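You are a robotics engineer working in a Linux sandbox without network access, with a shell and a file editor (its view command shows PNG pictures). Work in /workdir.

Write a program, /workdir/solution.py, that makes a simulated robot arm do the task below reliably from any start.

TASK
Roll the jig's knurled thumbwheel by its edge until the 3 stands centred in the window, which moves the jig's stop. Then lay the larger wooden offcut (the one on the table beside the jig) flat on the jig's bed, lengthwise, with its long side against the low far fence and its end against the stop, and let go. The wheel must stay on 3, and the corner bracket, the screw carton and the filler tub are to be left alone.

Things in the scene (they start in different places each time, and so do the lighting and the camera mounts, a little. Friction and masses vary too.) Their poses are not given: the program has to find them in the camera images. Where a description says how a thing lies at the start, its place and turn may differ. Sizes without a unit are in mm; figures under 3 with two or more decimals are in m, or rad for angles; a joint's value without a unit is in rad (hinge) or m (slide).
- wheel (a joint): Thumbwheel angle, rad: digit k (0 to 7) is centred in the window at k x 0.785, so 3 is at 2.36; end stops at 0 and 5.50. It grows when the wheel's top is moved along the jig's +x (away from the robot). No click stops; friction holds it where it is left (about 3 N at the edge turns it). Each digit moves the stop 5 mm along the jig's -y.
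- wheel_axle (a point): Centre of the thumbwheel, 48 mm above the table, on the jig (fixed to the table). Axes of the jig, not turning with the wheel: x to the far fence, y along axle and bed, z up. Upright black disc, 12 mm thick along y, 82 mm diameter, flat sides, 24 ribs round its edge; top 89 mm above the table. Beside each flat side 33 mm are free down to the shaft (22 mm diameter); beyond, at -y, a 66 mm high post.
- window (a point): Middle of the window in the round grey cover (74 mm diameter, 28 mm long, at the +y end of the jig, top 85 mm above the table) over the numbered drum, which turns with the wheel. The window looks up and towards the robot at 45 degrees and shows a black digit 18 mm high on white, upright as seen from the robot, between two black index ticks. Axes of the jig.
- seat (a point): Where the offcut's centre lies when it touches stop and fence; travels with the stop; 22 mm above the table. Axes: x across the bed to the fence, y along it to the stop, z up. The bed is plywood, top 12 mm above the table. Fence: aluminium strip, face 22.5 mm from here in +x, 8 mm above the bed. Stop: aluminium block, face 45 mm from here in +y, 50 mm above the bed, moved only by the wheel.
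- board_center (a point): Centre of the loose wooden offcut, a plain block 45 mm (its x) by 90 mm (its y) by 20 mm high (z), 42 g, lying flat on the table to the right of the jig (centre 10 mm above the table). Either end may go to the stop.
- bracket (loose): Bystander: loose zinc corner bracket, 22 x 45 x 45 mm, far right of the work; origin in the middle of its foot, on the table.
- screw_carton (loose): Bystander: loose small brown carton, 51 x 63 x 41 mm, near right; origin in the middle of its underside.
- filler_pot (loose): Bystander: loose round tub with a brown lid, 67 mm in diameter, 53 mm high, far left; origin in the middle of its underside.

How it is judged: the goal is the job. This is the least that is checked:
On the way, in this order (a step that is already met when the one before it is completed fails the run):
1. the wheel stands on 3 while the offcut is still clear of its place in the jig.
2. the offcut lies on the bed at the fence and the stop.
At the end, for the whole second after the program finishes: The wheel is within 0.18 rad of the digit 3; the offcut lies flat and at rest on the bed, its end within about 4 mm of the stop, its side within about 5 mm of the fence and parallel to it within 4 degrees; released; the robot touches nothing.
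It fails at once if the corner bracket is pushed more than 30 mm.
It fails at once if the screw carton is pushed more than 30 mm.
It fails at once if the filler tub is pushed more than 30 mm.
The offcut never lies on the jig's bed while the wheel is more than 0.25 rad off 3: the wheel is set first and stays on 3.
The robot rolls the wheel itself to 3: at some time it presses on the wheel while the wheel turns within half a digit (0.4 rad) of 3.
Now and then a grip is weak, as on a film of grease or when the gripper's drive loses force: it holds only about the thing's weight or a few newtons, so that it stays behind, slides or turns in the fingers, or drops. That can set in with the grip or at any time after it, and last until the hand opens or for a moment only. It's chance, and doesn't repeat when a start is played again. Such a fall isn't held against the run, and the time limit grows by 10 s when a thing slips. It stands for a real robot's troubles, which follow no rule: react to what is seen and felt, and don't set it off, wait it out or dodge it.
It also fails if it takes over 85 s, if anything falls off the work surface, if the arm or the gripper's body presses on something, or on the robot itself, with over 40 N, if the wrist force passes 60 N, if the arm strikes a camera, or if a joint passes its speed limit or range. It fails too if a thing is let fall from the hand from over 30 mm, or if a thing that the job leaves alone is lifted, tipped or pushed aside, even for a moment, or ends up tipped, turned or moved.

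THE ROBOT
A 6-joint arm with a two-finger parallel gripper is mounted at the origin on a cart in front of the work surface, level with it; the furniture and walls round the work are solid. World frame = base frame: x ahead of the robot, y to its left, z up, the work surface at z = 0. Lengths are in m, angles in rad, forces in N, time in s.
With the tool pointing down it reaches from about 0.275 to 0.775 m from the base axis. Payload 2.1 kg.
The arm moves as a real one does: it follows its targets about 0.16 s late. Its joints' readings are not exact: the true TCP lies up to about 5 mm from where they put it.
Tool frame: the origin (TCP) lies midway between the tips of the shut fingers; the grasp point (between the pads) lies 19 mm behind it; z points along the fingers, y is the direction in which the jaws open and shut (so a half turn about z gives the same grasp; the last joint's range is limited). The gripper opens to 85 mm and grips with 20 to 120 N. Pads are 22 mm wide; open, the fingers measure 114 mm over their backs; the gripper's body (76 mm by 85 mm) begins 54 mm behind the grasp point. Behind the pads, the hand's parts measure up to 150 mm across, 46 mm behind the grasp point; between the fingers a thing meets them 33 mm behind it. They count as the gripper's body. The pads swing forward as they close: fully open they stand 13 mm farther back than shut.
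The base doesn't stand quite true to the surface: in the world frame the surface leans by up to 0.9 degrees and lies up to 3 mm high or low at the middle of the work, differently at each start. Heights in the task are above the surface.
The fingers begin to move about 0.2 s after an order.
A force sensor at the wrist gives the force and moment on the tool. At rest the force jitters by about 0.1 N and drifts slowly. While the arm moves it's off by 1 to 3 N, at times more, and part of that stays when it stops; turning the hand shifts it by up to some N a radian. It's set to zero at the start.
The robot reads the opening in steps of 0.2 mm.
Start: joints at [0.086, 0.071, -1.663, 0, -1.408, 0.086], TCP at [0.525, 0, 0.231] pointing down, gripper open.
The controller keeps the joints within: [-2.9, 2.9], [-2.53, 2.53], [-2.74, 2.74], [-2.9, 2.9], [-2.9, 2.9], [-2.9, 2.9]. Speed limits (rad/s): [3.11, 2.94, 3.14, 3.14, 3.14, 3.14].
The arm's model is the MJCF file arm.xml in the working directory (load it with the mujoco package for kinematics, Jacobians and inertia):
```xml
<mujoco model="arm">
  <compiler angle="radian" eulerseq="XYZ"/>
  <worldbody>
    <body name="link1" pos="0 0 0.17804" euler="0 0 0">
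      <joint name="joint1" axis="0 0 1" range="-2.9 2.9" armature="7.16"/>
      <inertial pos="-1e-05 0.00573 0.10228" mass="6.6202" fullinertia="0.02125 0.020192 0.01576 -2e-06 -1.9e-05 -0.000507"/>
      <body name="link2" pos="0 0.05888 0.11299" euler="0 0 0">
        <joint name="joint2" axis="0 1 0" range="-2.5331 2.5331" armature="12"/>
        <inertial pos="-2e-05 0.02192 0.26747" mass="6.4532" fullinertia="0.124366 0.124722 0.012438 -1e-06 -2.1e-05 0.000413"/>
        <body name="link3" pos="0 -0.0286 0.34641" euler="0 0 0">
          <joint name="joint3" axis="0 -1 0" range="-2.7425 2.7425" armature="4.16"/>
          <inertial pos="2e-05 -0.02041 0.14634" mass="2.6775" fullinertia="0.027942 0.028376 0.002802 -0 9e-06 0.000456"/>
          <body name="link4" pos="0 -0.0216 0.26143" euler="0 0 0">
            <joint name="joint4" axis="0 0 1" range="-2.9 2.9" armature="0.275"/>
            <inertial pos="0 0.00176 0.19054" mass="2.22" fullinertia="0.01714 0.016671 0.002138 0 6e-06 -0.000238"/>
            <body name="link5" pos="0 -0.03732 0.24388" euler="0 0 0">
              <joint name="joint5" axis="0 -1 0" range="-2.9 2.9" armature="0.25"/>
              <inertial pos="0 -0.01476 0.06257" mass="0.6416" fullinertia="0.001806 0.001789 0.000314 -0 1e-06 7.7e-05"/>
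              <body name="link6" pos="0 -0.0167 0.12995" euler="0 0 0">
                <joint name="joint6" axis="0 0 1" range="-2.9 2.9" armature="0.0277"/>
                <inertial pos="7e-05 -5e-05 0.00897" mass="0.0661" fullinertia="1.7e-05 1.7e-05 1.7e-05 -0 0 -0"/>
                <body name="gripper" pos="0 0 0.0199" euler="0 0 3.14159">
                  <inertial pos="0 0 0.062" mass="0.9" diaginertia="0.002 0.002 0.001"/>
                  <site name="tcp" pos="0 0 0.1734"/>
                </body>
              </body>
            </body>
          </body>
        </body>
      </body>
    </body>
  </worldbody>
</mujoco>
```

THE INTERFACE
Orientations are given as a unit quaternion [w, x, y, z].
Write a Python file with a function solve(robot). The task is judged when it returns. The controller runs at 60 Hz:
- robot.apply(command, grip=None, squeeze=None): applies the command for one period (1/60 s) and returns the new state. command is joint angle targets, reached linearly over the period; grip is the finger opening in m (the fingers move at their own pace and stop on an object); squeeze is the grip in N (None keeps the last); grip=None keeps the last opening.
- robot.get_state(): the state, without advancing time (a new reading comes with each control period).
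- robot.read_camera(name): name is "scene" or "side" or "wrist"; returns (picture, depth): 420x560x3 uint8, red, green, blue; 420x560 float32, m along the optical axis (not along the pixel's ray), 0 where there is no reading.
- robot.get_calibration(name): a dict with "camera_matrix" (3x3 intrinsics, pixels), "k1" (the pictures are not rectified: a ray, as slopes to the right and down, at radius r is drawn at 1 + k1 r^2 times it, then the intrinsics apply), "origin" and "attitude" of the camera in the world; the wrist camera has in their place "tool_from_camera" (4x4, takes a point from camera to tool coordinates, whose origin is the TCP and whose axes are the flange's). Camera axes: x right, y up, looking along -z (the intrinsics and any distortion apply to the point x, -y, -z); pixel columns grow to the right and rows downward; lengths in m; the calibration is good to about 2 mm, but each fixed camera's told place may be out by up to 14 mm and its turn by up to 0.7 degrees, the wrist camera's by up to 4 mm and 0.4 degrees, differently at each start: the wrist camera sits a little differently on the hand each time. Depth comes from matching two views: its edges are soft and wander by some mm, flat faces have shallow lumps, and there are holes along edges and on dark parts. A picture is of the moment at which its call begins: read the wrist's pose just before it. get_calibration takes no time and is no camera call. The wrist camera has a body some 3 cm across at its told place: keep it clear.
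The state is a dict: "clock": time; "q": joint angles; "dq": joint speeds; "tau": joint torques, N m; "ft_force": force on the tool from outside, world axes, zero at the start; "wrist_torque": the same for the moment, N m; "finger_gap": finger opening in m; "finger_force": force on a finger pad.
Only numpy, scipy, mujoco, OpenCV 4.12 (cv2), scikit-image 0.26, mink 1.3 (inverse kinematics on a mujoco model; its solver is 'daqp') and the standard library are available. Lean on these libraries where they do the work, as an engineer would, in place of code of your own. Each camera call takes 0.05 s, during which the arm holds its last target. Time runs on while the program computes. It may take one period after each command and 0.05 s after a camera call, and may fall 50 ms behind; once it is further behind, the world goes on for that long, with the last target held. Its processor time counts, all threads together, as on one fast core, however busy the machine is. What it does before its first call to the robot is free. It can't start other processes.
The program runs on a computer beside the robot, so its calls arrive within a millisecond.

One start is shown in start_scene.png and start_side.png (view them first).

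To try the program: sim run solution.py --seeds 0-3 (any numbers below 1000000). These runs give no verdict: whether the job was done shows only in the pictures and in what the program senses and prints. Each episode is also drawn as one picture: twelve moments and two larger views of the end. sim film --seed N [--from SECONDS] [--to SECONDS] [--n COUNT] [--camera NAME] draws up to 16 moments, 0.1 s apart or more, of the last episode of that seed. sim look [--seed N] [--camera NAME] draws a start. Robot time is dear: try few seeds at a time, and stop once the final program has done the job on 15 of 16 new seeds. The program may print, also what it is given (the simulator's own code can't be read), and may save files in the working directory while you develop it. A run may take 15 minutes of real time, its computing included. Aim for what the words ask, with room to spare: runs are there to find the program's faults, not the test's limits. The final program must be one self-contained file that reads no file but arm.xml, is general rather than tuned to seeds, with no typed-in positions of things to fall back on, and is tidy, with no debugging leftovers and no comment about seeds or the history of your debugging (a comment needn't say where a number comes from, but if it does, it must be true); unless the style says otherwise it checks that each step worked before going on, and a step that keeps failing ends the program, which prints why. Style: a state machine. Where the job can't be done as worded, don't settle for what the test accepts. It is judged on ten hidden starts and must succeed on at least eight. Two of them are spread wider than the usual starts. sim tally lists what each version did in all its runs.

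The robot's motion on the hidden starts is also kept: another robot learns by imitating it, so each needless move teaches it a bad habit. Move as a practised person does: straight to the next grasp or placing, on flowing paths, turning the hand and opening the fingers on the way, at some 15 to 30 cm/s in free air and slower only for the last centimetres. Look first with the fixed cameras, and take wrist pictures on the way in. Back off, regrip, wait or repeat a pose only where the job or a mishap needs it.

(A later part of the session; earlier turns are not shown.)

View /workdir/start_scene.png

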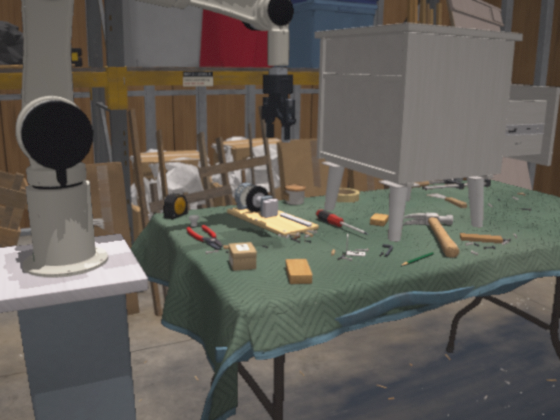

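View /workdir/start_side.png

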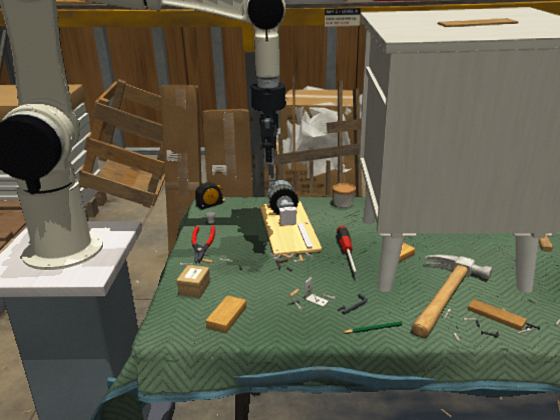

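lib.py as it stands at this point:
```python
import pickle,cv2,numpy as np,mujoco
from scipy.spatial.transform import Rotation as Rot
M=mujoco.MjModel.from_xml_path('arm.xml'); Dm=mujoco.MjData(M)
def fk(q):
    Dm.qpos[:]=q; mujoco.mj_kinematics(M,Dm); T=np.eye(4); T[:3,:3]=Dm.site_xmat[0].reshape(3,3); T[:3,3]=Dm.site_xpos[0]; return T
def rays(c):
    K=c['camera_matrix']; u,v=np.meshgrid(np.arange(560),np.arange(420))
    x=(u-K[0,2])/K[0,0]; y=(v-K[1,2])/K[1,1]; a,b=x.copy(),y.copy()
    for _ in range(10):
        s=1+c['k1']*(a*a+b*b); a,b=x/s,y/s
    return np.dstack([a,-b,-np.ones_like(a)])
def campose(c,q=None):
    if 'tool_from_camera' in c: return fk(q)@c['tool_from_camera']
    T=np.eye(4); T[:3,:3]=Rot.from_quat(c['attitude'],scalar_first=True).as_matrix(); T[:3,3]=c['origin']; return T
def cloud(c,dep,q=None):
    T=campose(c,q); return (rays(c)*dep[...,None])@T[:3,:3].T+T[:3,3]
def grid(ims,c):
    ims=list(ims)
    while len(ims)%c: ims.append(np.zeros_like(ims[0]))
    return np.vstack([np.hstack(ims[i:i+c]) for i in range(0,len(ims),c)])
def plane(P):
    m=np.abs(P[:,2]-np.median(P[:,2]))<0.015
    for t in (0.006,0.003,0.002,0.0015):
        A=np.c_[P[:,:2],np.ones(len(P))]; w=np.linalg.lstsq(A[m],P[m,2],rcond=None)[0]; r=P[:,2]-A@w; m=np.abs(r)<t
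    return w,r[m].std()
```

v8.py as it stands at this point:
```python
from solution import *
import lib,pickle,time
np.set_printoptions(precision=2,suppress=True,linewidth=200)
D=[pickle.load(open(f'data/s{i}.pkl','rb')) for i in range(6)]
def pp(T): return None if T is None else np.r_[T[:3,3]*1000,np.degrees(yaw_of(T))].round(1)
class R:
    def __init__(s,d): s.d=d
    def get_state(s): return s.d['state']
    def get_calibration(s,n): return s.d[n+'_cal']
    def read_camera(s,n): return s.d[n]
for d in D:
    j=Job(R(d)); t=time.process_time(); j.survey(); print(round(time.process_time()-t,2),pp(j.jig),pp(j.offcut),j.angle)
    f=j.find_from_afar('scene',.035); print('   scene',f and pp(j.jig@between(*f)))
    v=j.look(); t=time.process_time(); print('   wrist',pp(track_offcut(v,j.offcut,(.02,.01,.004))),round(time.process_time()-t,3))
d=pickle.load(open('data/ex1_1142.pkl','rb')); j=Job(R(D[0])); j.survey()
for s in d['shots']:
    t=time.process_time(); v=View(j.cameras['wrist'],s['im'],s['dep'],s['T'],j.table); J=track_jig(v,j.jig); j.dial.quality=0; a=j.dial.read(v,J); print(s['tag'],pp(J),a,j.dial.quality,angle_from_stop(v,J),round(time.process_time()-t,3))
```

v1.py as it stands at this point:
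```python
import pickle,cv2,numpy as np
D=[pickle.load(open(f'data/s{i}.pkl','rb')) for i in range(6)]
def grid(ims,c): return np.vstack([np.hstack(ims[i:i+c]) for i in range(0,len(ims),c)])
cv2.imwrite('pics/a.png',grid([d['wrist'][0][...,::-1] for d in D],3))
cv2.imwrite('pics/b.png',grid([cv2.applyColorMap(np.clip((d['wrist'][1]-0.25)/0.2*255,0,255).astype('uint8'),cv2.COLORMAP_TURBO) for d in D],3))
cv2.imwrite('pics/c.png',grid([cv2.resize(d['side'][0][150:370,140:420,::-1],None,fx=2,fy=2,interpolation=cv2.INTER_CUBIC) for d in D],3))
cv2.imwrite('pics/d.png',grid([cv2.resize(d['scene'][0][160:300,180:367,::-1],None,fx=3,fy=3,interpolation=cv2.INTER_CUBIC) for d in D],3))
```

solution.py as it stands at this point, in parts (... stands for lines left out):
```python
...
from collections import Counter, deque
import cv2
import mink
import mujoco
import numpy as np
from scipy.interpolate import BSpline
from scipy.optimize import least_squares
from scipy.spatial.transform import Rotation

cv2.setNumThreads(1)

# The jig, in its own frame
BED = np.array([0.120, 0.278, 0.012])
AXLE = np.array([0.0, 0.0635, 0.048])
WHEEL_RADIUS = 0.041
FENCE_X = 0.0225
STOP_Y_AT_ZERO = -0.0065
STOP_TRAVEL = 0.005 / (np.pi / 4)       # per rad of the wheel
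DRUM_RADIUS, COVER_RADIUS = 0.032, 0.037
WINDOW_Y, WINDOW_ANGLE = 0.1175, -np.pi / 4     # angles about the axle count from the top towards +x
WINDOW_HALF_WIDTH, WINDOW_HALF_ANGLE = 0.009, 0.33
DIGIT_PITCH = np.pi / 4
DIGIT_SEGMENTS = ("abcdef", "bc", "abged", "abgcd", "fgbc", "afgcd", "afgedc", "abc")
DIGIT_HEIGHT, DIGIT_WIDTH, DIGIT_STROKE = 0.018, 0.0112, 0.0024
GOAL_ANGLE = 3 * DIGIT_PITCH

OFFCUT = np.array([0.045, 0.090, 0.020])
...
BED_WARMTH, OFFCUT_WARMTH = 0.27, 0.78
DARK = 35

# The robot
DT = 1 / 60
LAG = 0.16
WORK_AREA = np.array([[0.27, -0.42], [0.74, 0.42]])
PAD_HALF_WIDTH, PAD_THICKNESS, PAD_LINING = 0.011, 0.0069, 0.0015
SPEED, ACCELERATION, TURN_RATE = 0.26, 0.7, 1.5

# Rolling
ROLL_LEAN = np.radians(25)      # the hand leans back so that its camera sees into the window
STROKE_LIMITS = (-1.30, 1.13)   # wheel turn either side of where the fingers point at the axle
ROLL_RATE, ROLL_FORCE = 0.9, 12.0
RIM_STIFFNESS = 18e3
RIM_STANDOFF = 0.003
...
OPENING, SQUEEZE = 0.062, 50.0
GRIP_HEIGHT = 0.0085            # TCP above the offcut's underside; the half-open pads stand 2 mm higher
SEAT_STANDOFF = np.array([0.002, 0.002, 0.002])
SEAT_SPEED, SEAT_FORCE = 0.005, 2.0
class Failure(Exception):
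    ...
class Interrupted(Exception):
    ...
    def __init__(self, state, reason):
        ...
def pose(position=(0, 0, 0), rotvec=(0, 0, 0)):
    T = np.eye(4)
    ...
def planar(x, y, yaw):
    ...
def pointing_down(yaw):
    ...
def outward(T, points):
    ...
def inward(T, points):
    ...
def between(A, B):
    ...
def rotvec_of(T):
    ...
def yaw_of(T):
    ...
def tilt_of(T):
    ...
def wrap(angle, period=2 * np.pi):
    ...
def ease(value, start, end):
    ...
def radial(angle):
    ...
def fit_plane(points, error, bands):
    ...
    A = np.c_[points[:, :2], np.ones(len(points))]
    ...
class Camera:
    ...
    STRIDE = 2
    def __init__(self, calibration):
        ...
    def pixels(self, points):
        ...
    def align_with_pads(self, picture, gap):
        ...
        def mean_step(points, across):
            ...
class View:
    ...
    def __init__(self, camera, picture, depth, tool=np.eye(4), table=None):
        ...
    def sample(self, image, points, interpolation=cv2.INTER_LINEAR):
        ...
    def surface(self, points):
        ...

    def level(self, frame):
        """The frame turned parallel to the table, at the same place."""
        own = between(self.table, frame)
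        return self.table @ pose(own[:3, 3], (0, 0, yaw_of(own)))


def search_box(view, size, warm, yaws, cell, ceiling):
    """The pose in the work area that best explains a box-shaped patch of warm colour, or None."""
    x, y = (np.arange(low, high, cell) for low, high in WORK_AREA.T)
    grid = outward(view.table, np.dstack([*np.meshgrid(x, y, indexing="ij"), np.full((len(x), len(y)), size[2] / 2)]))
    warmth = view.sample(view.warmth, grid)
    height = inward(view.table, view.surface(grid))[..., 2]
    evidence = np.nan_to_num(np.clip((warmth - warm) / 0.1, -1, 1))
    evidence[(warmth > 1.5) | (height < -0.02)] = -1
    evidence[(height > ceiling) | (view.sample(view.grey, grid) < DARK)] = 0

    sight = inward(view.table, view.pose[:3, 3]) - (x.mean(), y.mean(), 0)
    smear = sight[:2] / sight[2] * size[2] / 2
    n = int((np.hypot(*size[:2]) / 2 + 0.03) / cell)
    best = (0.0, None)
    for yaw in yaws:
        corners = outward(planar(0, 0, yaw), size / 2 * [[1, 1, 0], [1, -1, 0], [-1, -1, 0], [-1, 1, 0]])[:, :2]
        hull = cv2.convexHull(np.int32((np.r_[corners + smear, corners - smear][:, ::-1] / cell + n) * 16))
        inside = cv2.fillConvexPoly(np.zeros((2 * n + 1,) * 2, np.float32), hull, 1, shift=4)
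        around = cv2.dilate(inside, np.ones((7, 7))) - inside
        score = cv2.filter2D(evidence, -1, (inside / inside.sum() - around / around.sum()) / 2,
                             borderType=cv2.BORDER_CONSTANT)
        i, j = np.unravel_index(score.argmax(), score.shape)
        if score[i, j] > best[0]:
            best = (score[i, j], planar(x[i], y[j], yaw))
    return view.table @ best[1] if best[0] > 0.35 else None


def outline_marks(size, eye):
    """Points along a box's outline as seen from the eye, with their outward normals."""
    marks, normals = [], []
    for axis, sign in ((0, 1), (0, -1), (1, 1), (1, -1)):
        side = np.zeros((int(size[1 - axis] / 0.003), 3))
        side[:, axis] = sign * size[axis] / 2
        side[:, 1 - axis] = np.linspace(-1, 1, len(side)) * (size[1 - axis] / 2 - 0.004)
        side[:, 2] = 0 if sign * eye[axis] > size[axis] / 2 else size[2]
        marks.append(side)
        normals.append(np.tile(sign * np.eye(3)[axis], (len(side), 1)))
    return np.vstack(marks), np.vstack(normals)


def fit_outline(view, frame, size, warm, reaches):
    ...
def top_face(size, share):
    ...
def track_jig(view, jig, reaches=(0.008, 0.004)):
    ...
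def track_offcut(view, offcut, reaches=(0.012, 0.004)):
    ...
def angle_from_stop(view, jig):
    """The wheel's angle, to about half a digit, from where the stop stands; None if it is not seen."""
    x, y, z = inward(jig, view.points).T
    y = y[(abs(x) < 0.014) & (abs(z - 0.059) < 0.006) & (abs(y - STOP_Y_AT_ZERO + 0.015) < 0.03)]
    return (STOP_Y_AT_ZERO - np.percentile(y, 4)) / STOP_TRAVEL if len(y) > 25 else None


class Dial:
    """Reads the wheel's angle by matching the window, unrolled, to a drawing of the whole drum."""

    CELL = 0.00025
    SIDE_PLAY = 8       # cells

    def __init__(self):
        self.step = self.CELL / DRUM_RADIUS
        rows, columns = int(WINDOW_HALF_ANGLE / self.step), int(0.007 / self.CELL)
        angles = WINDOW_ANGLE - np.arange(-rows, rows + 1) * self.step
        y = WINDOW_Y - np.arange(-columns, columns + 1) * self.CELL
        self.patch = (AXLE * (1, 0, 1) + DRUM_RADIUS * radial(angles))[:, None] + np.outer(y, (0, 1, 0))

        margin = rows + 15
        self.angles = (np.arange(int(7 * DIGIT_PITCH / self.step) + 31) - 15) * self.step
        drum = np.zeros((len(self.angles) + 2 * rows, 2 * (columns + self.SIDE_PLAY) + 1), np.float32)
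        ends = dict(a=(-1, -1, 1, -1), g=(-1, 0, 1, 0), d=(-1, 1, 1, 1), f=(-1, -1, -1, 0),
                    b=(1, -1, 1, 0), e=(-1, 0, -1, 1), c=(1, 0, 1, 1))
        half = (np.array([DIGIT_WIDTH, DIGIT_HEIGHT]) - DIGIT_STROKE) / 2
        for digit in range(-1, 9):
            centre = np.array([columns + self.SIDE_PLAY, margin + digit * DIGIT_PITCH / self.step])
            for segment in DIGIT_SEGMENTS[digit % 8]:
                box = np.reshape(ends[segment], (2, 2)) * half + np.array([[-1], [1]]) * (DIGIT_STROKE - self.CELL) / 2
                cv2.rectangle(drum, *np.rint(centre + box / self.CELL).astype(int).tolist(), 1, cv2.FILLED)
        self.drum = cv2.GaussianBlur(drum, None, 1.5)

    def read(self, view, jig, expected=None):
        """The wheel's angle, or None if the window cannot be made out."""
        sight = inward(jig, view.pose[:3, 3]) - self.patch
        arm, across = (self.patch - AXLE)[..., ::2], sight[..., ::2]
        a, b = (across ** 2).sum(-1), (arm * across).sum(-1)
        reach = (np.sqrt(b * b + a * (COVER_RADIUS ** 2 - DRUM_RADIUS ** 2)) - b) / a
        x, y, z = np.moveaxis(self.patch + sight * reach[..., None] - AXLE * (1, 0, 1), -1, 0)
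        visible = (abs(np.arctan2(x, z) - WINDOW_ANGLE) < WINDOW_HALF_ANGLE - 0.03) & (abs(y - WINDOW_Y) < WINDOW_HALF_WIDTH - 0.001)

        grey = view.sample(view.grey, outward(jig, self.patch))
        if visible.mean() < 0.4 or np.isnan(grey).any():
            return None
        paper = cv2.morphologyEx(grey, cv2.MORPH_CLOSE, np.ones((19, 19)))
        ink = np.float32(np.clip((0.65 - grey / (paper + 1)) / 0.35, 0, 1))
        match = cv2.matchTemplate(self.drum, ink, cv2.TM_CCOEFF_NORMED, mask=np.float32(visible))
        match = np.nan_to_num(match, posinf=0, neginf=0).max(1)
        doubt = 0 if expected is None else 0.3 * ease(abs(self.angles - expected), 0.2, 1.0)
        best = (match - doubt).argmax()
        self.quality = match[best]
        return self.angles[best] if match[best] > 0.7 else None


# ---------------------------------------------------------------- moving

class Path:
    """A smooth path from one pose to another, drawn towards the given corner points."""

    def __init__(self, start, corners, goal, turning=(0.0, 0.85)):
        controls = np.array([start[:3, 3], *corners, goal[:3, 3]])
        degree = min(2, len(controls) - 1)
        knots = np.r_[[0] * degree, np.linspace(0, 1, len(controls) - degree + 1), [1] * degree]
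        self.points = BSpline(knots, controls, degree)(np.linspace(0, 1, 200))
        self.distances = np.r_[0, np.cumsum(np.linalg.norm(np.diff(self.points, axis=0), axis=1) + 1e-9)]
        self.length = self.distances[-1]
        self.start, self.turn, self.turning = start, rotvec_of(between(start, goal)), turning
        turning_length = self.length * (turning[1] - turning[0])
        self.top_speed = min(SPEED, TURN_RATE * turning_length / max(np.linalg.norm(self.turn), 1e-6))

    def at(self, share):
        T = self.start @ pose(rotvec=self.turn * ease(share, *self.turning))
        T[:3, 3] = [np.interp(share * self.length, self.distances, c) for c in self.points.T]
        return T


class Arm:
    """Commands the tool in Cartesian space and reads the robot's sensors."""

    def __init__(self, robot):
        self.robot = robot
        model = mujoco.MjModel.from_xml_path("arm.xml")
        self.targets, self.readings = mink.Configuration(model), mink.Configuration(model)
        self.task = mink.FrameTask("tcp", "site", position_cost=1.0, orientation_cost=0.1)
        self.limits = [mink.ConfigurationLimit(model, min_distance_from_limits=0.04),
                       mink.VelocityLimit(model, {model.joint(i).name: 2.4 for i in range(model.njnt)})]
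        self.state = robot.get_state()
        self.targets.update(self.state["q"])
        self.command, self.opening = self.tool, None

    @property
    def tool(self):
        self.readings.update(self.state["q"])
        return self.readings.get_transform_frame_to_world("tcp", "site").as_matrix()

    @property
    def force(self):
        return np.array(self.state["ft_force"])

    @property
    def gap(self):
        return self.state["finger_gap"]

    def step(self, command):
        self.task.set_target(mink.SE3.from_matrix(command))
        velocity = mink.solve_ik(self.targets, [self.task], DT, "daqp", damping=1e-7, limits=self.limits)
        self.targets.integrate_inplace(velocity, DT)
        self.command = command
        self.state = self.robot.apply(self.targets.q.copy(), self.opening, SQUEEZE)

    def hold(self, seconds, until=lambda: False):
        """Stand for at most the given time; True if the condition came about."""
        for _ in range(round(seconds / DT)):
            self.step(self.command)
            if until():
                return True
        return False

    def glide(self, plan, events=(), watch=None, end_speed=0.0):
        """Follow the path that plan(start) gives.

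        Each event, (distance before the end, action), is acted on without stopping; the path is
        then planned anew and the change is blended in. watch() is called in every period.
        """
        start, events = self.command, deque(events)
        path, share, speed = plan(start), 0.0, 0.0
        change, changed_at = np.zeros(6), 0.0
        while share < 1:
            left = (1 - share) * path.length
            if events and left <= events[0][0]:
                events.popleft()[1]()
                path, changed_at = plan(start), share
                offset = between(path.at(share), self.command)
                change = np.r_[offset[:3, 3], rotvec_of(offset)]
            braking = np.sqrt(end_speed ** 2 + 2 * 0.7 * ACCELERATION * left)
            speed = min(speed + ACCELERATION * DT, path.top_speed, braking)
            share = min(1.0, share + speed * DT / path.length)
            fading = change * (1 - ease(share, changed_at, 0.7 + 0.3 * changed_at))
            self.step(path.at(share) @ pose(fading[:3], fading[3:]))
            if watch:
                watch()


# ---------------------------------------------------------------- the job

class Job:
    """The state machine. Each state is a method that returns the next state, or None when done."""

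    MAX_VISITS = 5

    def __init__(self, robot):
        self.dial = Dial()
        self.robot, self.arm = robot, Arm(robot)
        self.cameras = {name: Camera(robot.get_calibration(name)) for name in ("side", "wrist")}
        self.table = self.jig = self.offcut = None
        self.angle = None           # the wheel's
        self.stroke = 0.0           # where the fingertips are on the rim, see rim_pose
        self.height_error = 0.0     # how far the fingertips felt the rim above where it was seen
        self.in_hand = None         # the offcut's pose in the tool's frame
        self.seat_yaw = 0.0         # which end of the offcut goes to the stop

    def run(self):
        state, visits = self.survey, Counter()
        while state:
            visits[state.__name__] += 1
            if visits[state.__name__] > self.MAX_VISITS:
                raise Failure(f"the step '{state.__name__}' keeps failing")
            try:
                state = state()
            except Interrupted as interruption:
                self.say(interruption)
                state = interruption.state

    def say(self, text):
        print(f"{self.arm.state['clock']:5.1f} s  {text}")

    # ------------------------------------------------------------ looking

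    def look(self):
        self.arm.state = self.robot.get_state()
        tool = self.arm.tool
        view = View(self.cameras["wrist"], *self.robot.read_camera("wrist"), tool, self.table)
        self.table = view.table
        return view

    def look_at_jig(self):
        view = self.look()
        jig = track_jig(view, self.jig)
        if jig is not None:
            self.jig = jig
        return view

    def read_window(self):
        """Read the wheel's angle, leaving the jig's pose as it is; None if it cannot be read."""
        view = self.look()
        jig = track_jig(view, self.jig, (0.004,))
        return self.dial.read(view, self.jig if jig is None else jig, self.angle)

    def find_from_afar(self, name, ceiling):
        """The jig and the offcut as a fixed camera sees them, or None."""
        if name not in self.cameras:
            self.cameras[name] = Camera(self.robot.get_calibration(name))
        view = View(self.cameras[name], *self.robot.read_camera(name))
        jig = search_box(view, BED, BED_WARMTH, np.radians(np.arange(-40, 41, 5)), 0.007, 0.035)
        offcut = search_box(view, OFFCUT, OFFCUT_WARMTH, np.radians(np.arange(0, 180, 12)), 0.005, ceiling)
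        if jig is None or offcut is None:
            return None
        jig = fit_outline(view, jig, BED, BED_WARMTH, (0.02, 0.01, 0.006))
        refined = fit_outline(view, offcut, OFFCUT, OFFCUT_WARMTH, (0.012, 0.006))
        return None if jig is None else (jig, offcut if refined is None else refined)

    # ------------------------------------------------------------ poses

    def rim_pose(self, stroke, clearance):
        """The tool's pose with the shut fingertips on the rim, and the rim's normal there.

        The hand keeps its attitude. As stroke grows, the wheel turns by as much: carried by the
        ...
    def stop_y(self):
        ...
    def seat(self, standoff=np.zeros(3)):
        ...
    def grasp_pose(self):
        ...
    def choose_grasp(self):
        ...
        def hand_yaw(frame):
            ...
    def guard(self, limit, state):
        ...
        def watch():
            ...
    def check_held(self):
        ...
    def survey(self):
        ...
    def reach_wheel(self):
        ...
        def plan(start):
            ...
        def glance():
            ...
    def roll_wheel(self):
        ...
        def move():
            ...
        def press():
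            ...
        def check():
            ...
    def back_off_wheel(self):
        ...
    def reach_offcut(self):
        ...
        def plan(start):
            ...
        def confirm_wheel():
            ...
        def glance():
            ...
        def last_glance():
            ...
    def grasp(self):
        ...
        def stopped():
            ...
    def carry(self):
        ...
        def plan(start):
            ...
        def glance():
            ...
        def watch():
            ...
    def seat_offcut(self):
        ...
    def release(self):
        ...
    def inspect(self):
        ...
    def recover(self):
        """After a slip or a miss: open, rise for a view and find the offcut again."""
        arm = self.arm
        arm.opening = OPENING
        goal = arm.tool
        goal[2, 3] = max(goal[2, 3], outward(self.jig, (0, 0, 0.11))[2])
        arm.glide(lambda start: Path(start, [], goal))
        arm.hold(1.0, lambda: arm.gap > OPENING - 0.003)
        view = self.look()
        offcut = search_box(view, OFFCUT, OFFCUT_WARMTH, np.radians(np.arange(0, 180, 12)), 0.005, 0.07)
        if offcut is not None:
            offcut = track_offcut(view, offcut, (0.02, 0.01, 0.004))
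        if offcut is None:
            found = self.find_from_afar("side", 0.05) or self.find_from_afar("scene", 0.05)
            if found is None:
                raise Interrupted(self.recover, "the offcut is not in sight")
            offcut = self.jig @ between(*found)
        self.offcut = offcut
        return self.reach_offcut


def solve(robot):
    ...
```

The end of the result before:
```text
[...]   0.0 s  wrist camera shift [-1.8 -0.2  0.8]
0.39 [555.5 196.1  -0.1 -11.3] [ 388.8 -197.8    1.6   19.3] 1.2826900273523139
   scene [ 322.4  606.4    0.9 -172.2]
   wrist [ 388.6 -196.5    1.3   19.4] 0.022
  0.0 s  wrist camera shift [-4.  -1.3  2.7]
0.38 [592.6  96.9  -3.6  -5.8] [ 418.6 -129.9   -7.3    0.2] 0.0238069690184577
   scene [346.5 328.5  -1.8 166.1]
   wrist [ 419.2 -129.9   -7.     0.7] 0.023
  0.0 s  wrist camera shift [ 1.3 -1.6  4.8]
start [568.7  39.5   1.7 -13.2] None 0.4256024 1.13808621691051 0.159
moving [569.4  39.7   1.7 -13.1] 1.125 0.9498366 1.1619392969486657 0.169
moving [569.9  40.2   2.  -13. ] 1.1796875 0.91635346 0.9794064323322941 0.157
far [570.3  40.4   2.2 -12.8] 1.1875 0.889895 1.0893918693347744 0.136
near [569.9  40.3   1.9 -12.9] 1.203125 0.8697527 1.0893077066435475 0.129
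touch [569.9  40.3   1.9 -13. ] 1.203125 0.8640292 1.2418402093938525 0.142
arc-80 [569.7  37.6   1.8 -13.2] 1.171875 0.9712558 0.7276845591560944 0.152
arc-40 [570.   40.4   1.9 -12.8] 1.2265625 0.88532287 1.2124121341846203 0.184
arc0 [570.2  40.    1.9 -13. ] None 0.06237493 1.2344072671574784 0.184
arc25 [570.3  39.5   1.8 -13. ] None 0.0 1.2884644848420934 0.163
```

```bash
cd /workdir; python - <<'E'
s=open('solution.py').read()
s=s.replace("0.011, 0.0069, 0.0015","0.011, 0.0069, 0.00055")
s=s.replace("BED = np.array([0.120, 0.278, 0.012])","BED = np.array([0.1205, 0.280, 0.012])").replace("0.0635, 0.048","0.0625, 0.048").replace("STOP_Y_AT_ZERO = -0.0065","STOP_Y_AT_ZERO = -0.0075").replace("= 0.1175,","= 0.1165,")
s=s.replace('''def search_box(view, size, warm, yaws, cell, ceiling):
    """The pose in the work area that best explains a box-shaped patch of warm colour, or None."""
    x, y = (np.arange(low, high, cell) for low, high in WORK_AREA.T)
''','''def search_box(view, size, warm, yaws, cell, ceiling, left=np.inf):
    """The pose in the work area, up to y = left, that best explains a box-shaped warm patch, or None."""
    x, y = (np.arange(low, high, cell) for low, high in WORK_AREA.T)
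    y = y[y < left]
''')
s=s.replace('''def outline_marks''','''def search_jig(view):
    jig = search_box(view, BED, BED_WARMTH, np.radians(np.arange(-40, 41, 5)), 0.007, 0.035)
    return None if jig is None else fit_outline(view, jig, BED, BED_WARMTH, (0.02, 0.01, 0.006))


def search_offcut(view, jig, ceiling):
    """The offcut's rough pose: it lies on the jig or to the right of it."""
    return search_box(view, OFFCUT, OFFCUT_WARMTH, np.radians(np.arange(0, 180, 12)), 0.005, ceiling, jig[1, 3] + 0.05)


def outline_marks''')
a=s.index("        jig = search_box(view, BED, BED_WARMTH, np.radians(np.arange(-40, 41, 5)), 0.007, 0.035)\n        offcut"); b=s.index("    # ------------------------------------------------------------ poses")
s=s[:a]+'''        jig = search_jig(view)
        offcut = None if jig is None else search_offcut(view, jig, ceiling)
        if offcut is None:
            return None
        refined = fit_outline(view, offcut, OFFCUT, OFFCUT_WARMTH, (0.012, 0.006))
        return jig, offcut if refined is None else refined

'''+s[b:]
s=s.replace("offcut = search_box(view, OFFCUT, OFFCUT_WARMTH, np.radians(np.arange(0, 180, 12)), 0.005, 0.07)","offcut = search_offcut(view, self.jig, 0.07)")
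s=s.replace('''        match = cv2.matchTemplate(self.drum, ink, cv2.TM_CCOEFF_NORMED, mask=np.float32(visible))
        match = np.nan_to_num(match, posinf=0, neginf=0).max(1)
''','''        overlap = cv2.matchTemplate(self.drum, ink * visible, cv2.TM_CCORR)
        drawn = cv2.matchTemplate(self.drum ** 2, np.float32(visible), cv2.TM_CCORR)
        match = (2 * overlap / (drawn + (ink[visible] ** 2).sum() + 1)).max(1)
''')
open('solution.py','w').write(s)
E
python v8.py
cat > v9.py <<'E'
from solution import *
import lib,pickle,time,cProfile,pstats
D=[pickle.load(open(f'data/s{i}.pkl','rb')) for i in range(1)]
class R:
    def __init__(s,d): s.d=d
    def get_state(s): return s.d['state']
    def get_calibration(s,n): return s.d[n+'_cal']
    def read_camera(s,n): return s.d[n]
d=pickle.load(open('data/ex1_1142.pkl','rb')); j=Job(R(D[0])); j.survey()
ims=[]
for s in (d['shots'][4],d['shots'][6]):
    pr=cProfile.Profile(); pr.enable()
    v=View(j.cameras['wrist'],s['im'],s['dep'],s['T'],j.table); J=track_jig(v,j.jig); j.dial.read(v,J); pr.disable()
    im=cv2.resize(s['im'][60:330,60:560,::-1],None,fx=3.5,fy=3.5,interpolation=cv2.INTER_CUBIC)
    def line(P,c=(0,0,255)):
        uv=v.camera.pixels(inward(v.pose,outward(J,np.array(P))))
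        cv2.polylines(im,[np.int32(((uv-60+.5)*3.5-.5)*16)],False,c,1,cv2.LINE_AA,4)
    a=np.linspace(-2.2,1,40)
    for y in (-.006,.006): line(AXLE+[0,y,0]+.041*radial(a))
    a=np.linspace(-1,1,10)*WINDOW_HALF_ANGLE+WINDOW_ANGLE
    line(np.r_[[0,WINDOW_Y-.009,.048]+.037*radial(a),[0,WINDOW_Y+.009,.048]+.037*radial(a[::-1]),[0,WINDOW_Y-.009,.048]+.037*radial(a[:1])])
    line([[0,WINDOW_Y+y,.048]+.037*radial(np.array(WINDOW_ANGLE)) for y in (-.016,.016)],(0,255,0))
    line([[.0225,-.02,.012],[.0225,-.14,.012]]); line([[.0225,-.02,.02],[.0225,-.14,.02]])
    ys=STOP_Y_AT_ZERO-1.17*STOP_TRAVEL; line([[-.022,ys,.012],[-.022,ys,.062],[.022,ys,.062]])
    line(np.array([[1,1,1],[1,-1,1],[-1,-1,1],[-1,1,1],[1,1,1]])*BED*[.5,.5,1],(255,0,0))
    ims.append(im)
cv2.imwrite('pics/a.png',np.vstack(ims)); pstats.Stats(pr).sort_stats('tottime').print_stats(8)
E
python v9.py
```

View /workdir/pics/a.png

```text
  0.0 s  wrist camera shift None
0.53 [567.6  38.9   6.5 -13.2] [ 442.8 -168.     3.2   57.5] 1.1019255488139545
   scene None
   wrist [ 443.6 -168.2    3.    57.3] 0.025
  0.0 s  wrist camera shift None
0.41 [565.4 133.7   0.9  13.5] [475.2 -75.3   1.6   2.9] 0.48487531974198
   scene None
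   wrist [475.7 -75.8   1.5   3.3] 0.02
  0.0 s  wrist camera shift [ 0.8 -1.3  5.4]
0.37 [519.8  90.6  -5.  -11.2] [ 517.  -141.9   -6.6   94. ] 0.7442816572311847
   scene None
   wrist [ 515.2 -141.1   -6.8   93.2] 0.016
  0.0 s  wrist camera shift None
0.35 [517.2  58.2   0.6   2.9] [ 436.2 -262.1   -3.2  150.4] 0.1192244217973755
   scene None
   wrist [ 435.2 -261.6   -3.5  150.8] 0.022
  0.0 s  wrist camera shift [-3.1 -0.6  3.7]
0.37 [554.4 197.4  -2.9 -11.3] [ 387.6 -197.4   -1.3   19.3] 1.2743809296769741
   scene None
   wrist [ 387.3 -196.1   -1.6   19.4] 0.022
  0.0 s  wrist camera shift None
0.37 [596.6  96.5  -0.9  -5.8] [ 422.6 -131.3   -4.6    0.2] 0.011206039917285797
   scene None
   wrist [ 423.3 -131.2   -4.3    0.8] 0.016
  0.0 s  wrist camera shift None
start [567.6  39.    6.4 -13.2] None 0.053772934 1.145068743726887 0.038
moving [567.3  39.4   6.2 -13.1] 1.125 0.79354405 1.175174862421116 0.046
moving [566.3  40.5   5.8 -13. ] 1.1875 0.88497674 1.0001391537104856 0.034
far [566.2  40.9   5.5 -12.8] 1.1953125 0.8588295 1.1092018528222594 0.032
near [565.8  40.8   5.2 -12.9] 1.2109375 0.8516775 1.1132962919923681 0.032
touch [565.8  40.7   5.1 -13. ] 1.21875 0.8680016 1.242867964589711 0.035
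arc-80 [565.3  35.7   5.  -13.4] 1.15625 0.8103585 0.3815241489563997 0.035
arc-40 [565.9  40.9   5.3 -12.8] 1.2421875 0.873242 1.2427221421483694 0.033
arc0 [566.   40.4   5.2 -13. ] None 0.0020316308 1.2439819774482639 0.032
arc25 [566.2  40.1   5.2 -13. ] None 0.0 1.349654887990334 0.034
  0.0 s  wrist camera shift None
         4701 function calls (4700 primitive calls) in 0.023 seconds

   Ordered by: internal time
   List reduced from 275 to 8 due to restriction <8>

   ncalls  tottime  percall  cumtime  percall filename:lineno(function)
        1    0.002    0.002    0.008    0.008 /workdir/solution.py:198(__init__)
        2    0.002    0.001    0.002    0.001 {matchTemplate}
        9    0.002    0.000    0.002    0.000 /workdir/solution.py:163(pixels)
       10    0.001    0.000    0.001    0.000 /workdir/solution.py:93(outward)
        1    0.001    0.001    0.003    0.003 /workdir/solution.py:133(fit_plane)
      139    0.001    0.000    0.001    0.000 {method 'reduce' of 'numpy.ufunc' objects}
        1    0.001    0.001    0.011    0.011 /workdir/solution.py:286(fit_outline)
```

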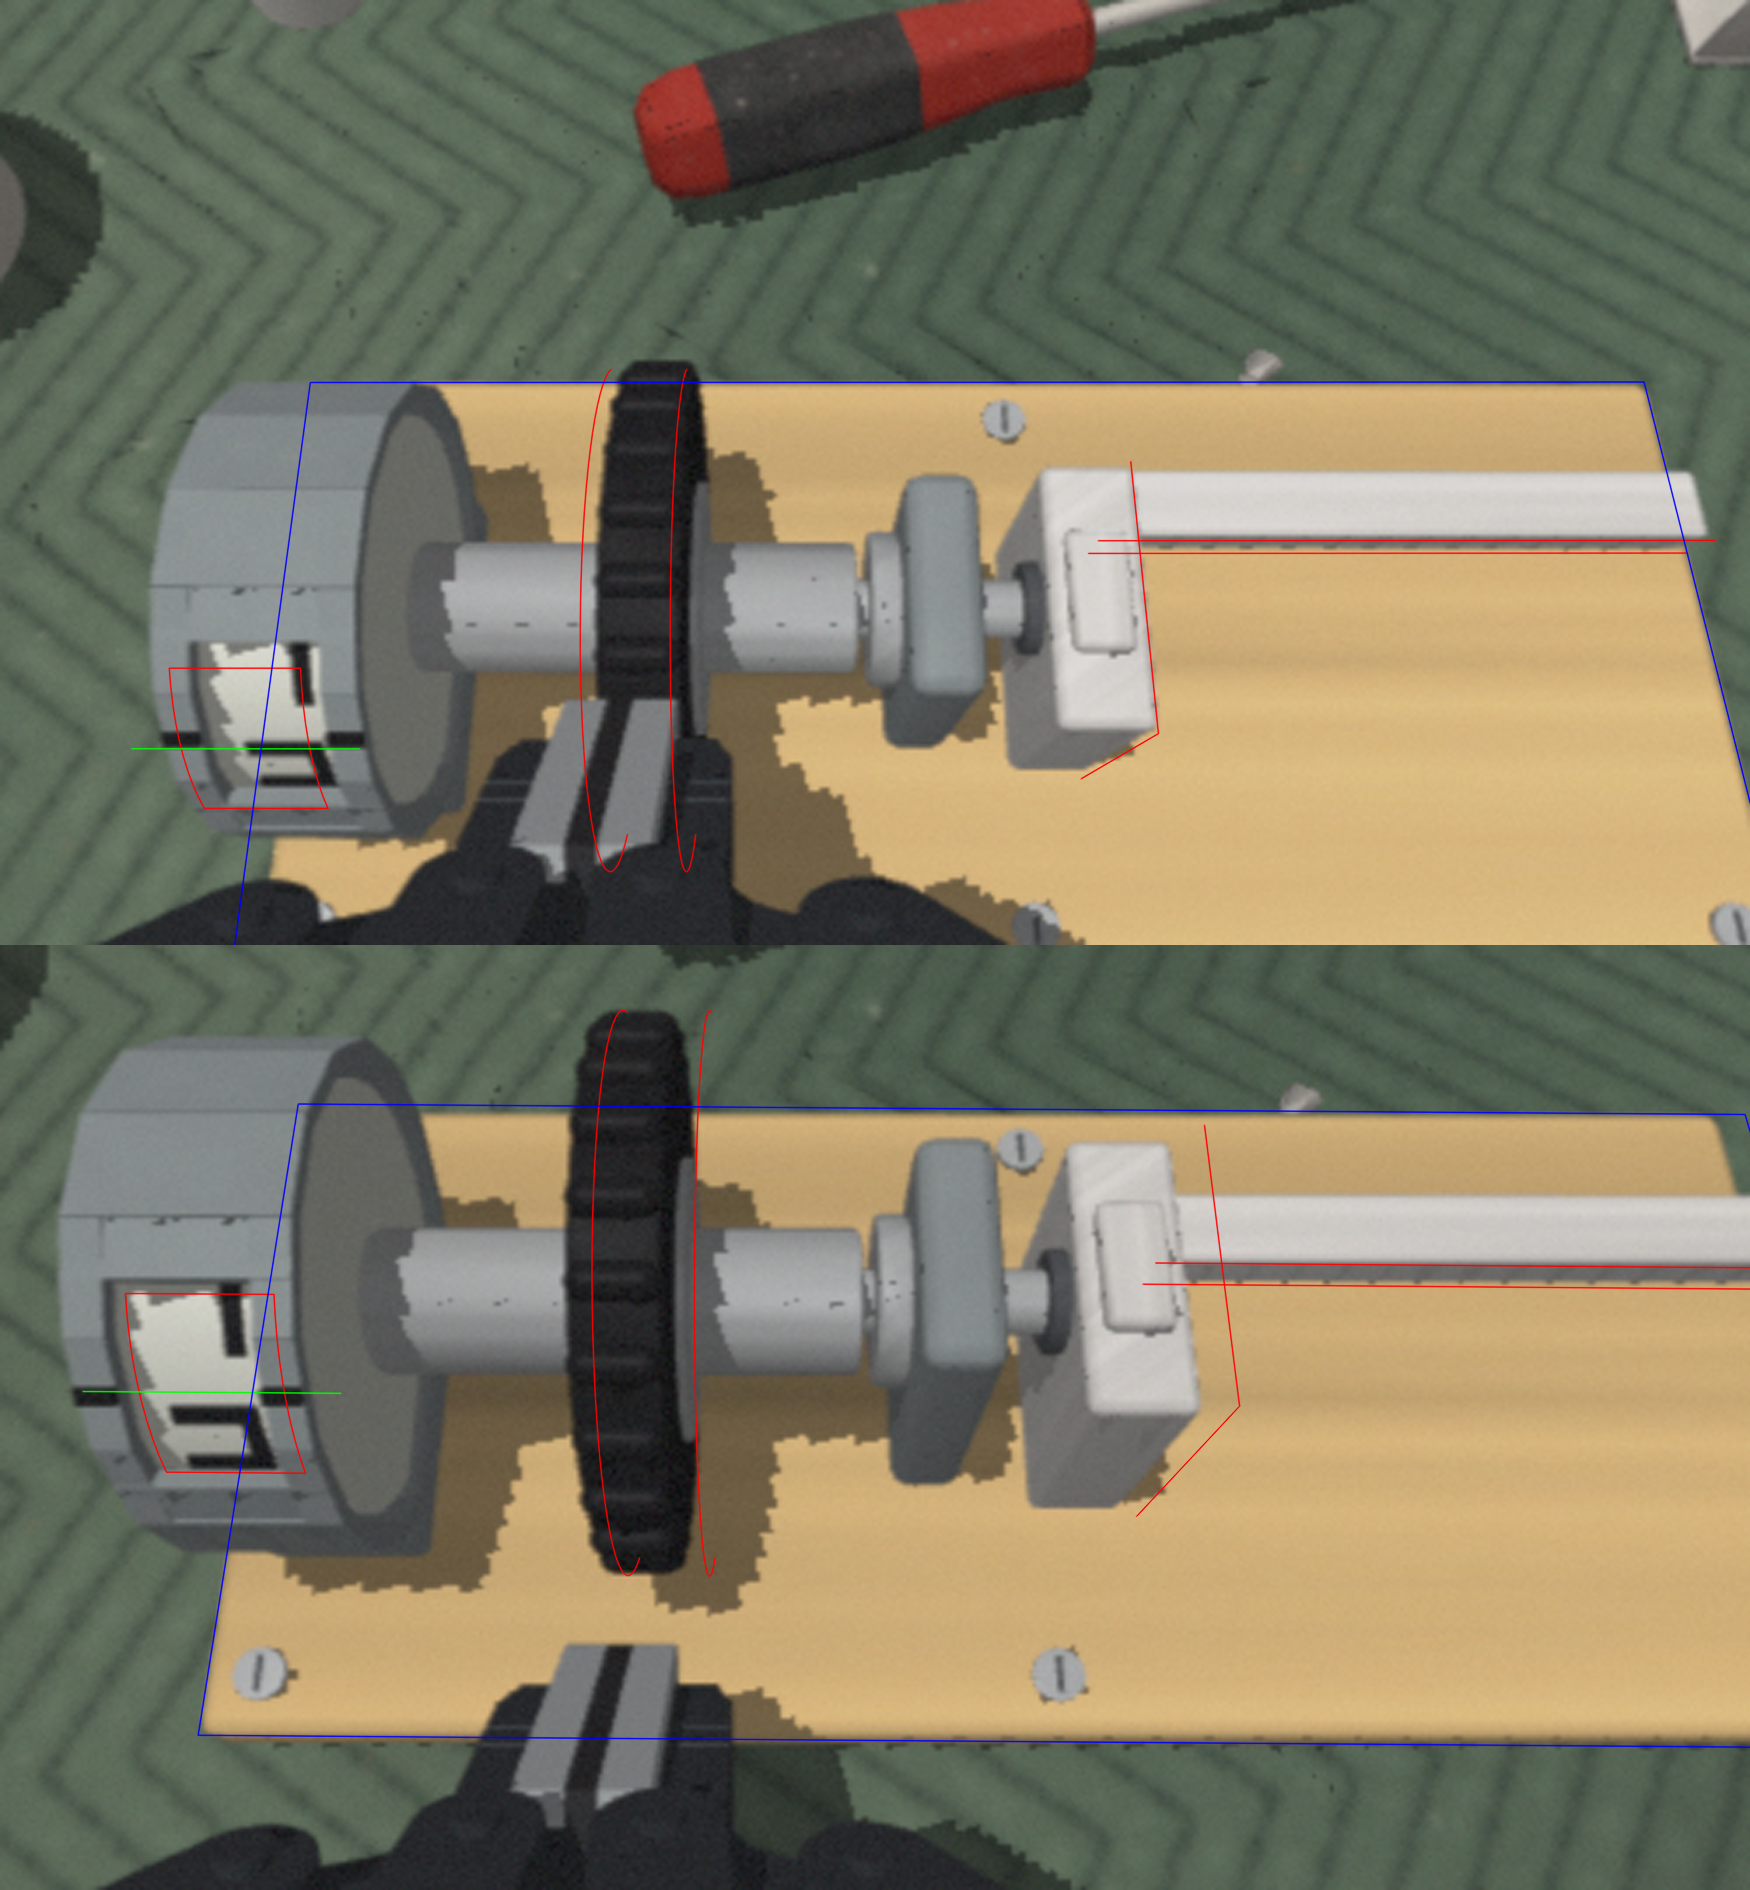

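```bash
cd /workdir; sed -i 's/0.011, 0.0069, 0.00055/0.011, 0.0069, 0.0025/; s/\[0.1205, 0.280, 0.012\]/[0.1192, 0.2758, 0.012]/; s/0.0625, 0.048/0.0625, 0.048/; s/STOP_Y_AT_ZERO = -0.0075/STOP_Y_AT_ZERO = -0.0055/; s/= 0.1165,/= 0.1157,/; s/= 0.009, 0.33/= 0.009, 0.37/' solution.py; python v8.py; python v9.py >/dev/null
```

View /workdir/pics/a.png

```text
  0.0 s  wrist camera shift [ 2.8 -1.1  1.8]
0.43 [570.   38.2   4.7 -13.2] [ 445.7 -167.     1.4   57.5] 1.114541869582187
   scene None
   wrist [ 446.5 -167.     1.2   57.3] 0.019
  0.0 s  wrist camera shift [2.1 3.3 1.4]
0.47 [568.  128.5  -0.7  13.5] [477.4 -78.3   0.    3. ] 0.4961153920591784
   scene None
   wrist [477.8 -79.1   0.    3.3] 0.022
  0.0 s  wrist camera shift [ 3.7 -0.3 -0.6]
0.39 [522.4  87.9   1.1 -11.3] [ 520.  -142.8   -0.6   94. ] 0.7866894068438101
   scene None
   wrist [ 518.  -142.1   -0.8   93.1] 0.032
  0.0 s  wrist camera shift [0.2 0.2 2.7]
0.44 [517.5  56.1  -2.2   2.9] [ 436.7 -262.2   -5.9  150.5] 0.13415221623295248
   scene None
   wrist [ 435.4 -261.7   -6.2  150.8] 0.021
  0.0 s  wrist camera shift [-0.4  0.3 -2.4]
0.41 [556.7 194.5   3.1 -11.3] [ 390.6 -198.5    4.7   19.3] 1.2588999849759095
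   scene None
   wrist [ 390.  -197.     4.5   19.4] 0.03
  0.0 s  wrist camera shift [-2.6 -0.8 -0.4]
0.42 [593.9  95.5  -0.6  -5.8] [ 419.9 -130.1   -4.3    0.2] 0.0395425753131282
   scene None
   wrist [ 420.7 -130.4   -4.     0.7] 0.032
  0.0 s  wrist camera shift [ 2.8 -1.1  1.8]
start [570.   38.2   4.7 -13.2] None 0.3267082 1.1462964907723392 0.039
moving [570.   38.2   4.9 -13.1] None 0.6972878 1.160247623625506 0.048
moving [569.6  38.8   5.4 -13.1] 1.1640625 0.95609605 0.9610783545945181 0.04
far [569.6  39.    5.5 -13. ] 1.171875 0.9716128 1.0806309556080431 0.038
near [569.4  38.8   5.3 -12.9] 1.1796875 0.9745223 1.1044507889107664 0.042
touch [569.4  38.8   5.3 -13. ] 1.1796875 0.9742035 1.230288311852366 0.046
arc-80 [569.4  38.5   5.2 -13.1] 1.1796875 0.96563137 1.0778849028129116 0.042
arc-40 [569.4  38.9   5.2 -12.9] 1.203125 0.9767729 1.1969122916608044 0.053
arc0 [569.7  38.5   5.3 -13. ] None 0.027336344 1.2185823071111366 0.049
arc25 [569.9  38.1   5.1 -13. ] None 0.0 1.2892430348433992 0.048
```

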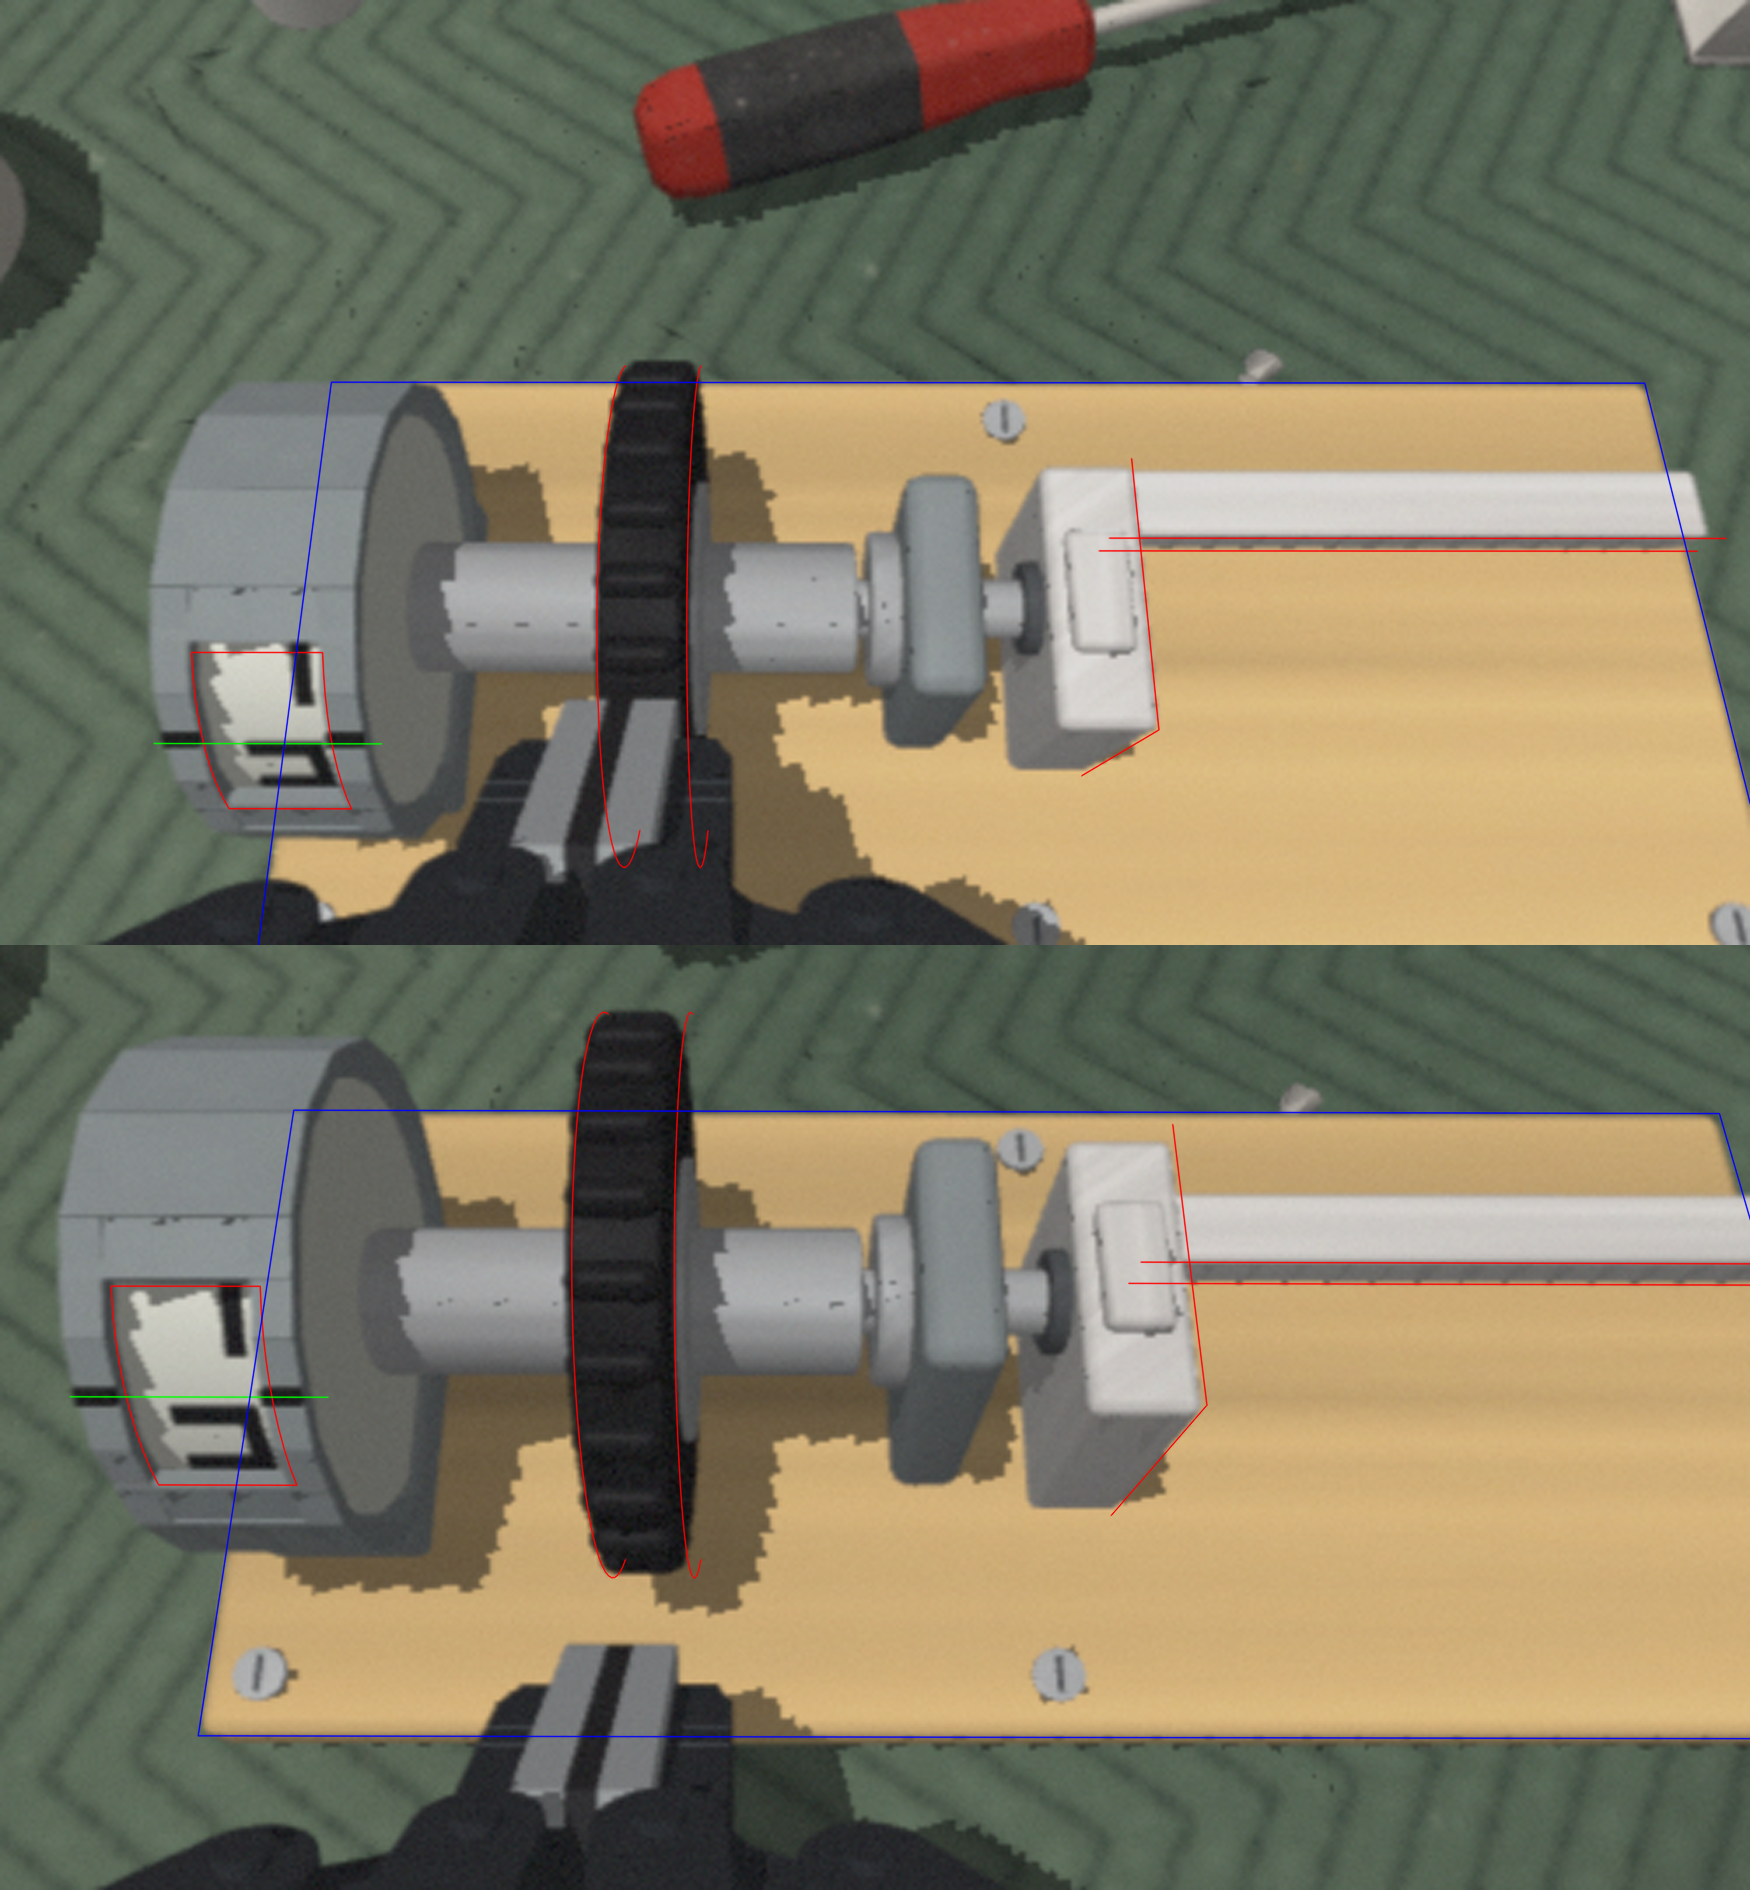

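```bash
cd /workdir; sed -i 's/STOP_Y_AT_ZERO = -0.0055/STOP_Y_AT_ZERO = -0.005/' solution.py
cat > rec_tail.py <<'E'

import pickle as _p, os as _o, time as _t
_solve=solve
class _Rec:
    def __init__(s,r): s.r=r; s.log=[]; s.shots=[]; s.cal={}; s.last=None
    def get_state(s): s.last=s.r.get_state(); return s.last
    def get_calibration(s,n): s.cal[n]=s.r.get_calibration(n); return s.r.get_calibration(n)
    def read_camera(s,n):
        st=s.r.get_state(); o=s.r.read_camera(n); s.shots.append((n,st,o)); return o
    def apply(s,q,g=None,sq=None):
        st=s.r.apply(q,g,sq); s.log.append((q,g,st)); return st
def solve(robot):
    r=_Rec(robot)
    try: _solve(r)
    finally:
        f='data/run_%d.pkl'%_o.getpid(); print(f); _p.dump(dict(log=r.log,shots=r.shots,cal=r.cal),open(f,'wb'))
E
cat solution.py rec_tail.py > dev.py; sim run dev.py --seeds 0
```

```text
seed 0: ran (15.57 s, 0.42 s of it while the program computed)
  peaks (forces smoothed over 0.04 s; joint_speed as a share of its limit): {'wrist_N': 18.65, 'joint_speed': 0.61}
  printed:
      0.0 s  wrist camera shift [ 2.8 -1.1  1.8]
      0.9 s  glance 1.2597190886151428 1.1328125 0.9341457486152649
      1.2 s  glance 1.1328125 1.140625 0.9727115035057068
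      3.5 s  check 1.958 1.9601923592769632 0.97 stroke 0.17
      4.5 s  check 2.355 2.3495044412330754 0.97 stroke 0.56
      4.5 s  the window shows 3.01 felt -4.095709145686665e-05
      4.8 s  confirm 2.3671875 0.9657354354858398
      6.0 s  offcut [1.5 0.3 1. ]
      6.3 s  offcut None
      8.8 s  in hand None
      8.8 s  the offcut is not seen as it was gripped
      9.9 s  the offcut is not where it was laid
     10.7 s  offcut None
     10.7 s  the offcut is not where it was seen
     11.7 s  offcut None
     11.7 s  the offcut is not where it was seen
     12.5 s  offcut None
     12.5 s  the offcut is not where it was seen
     13.5 s  offcut None
     13.5 s  the offcut is not where it was seen
     14.0 s  giving up: the step 'reach_offcut' keeps failing
    data/run_1363.pkl
seed 0 drawn, picture: /workdir/pics/film_8_0.png
1 run
```

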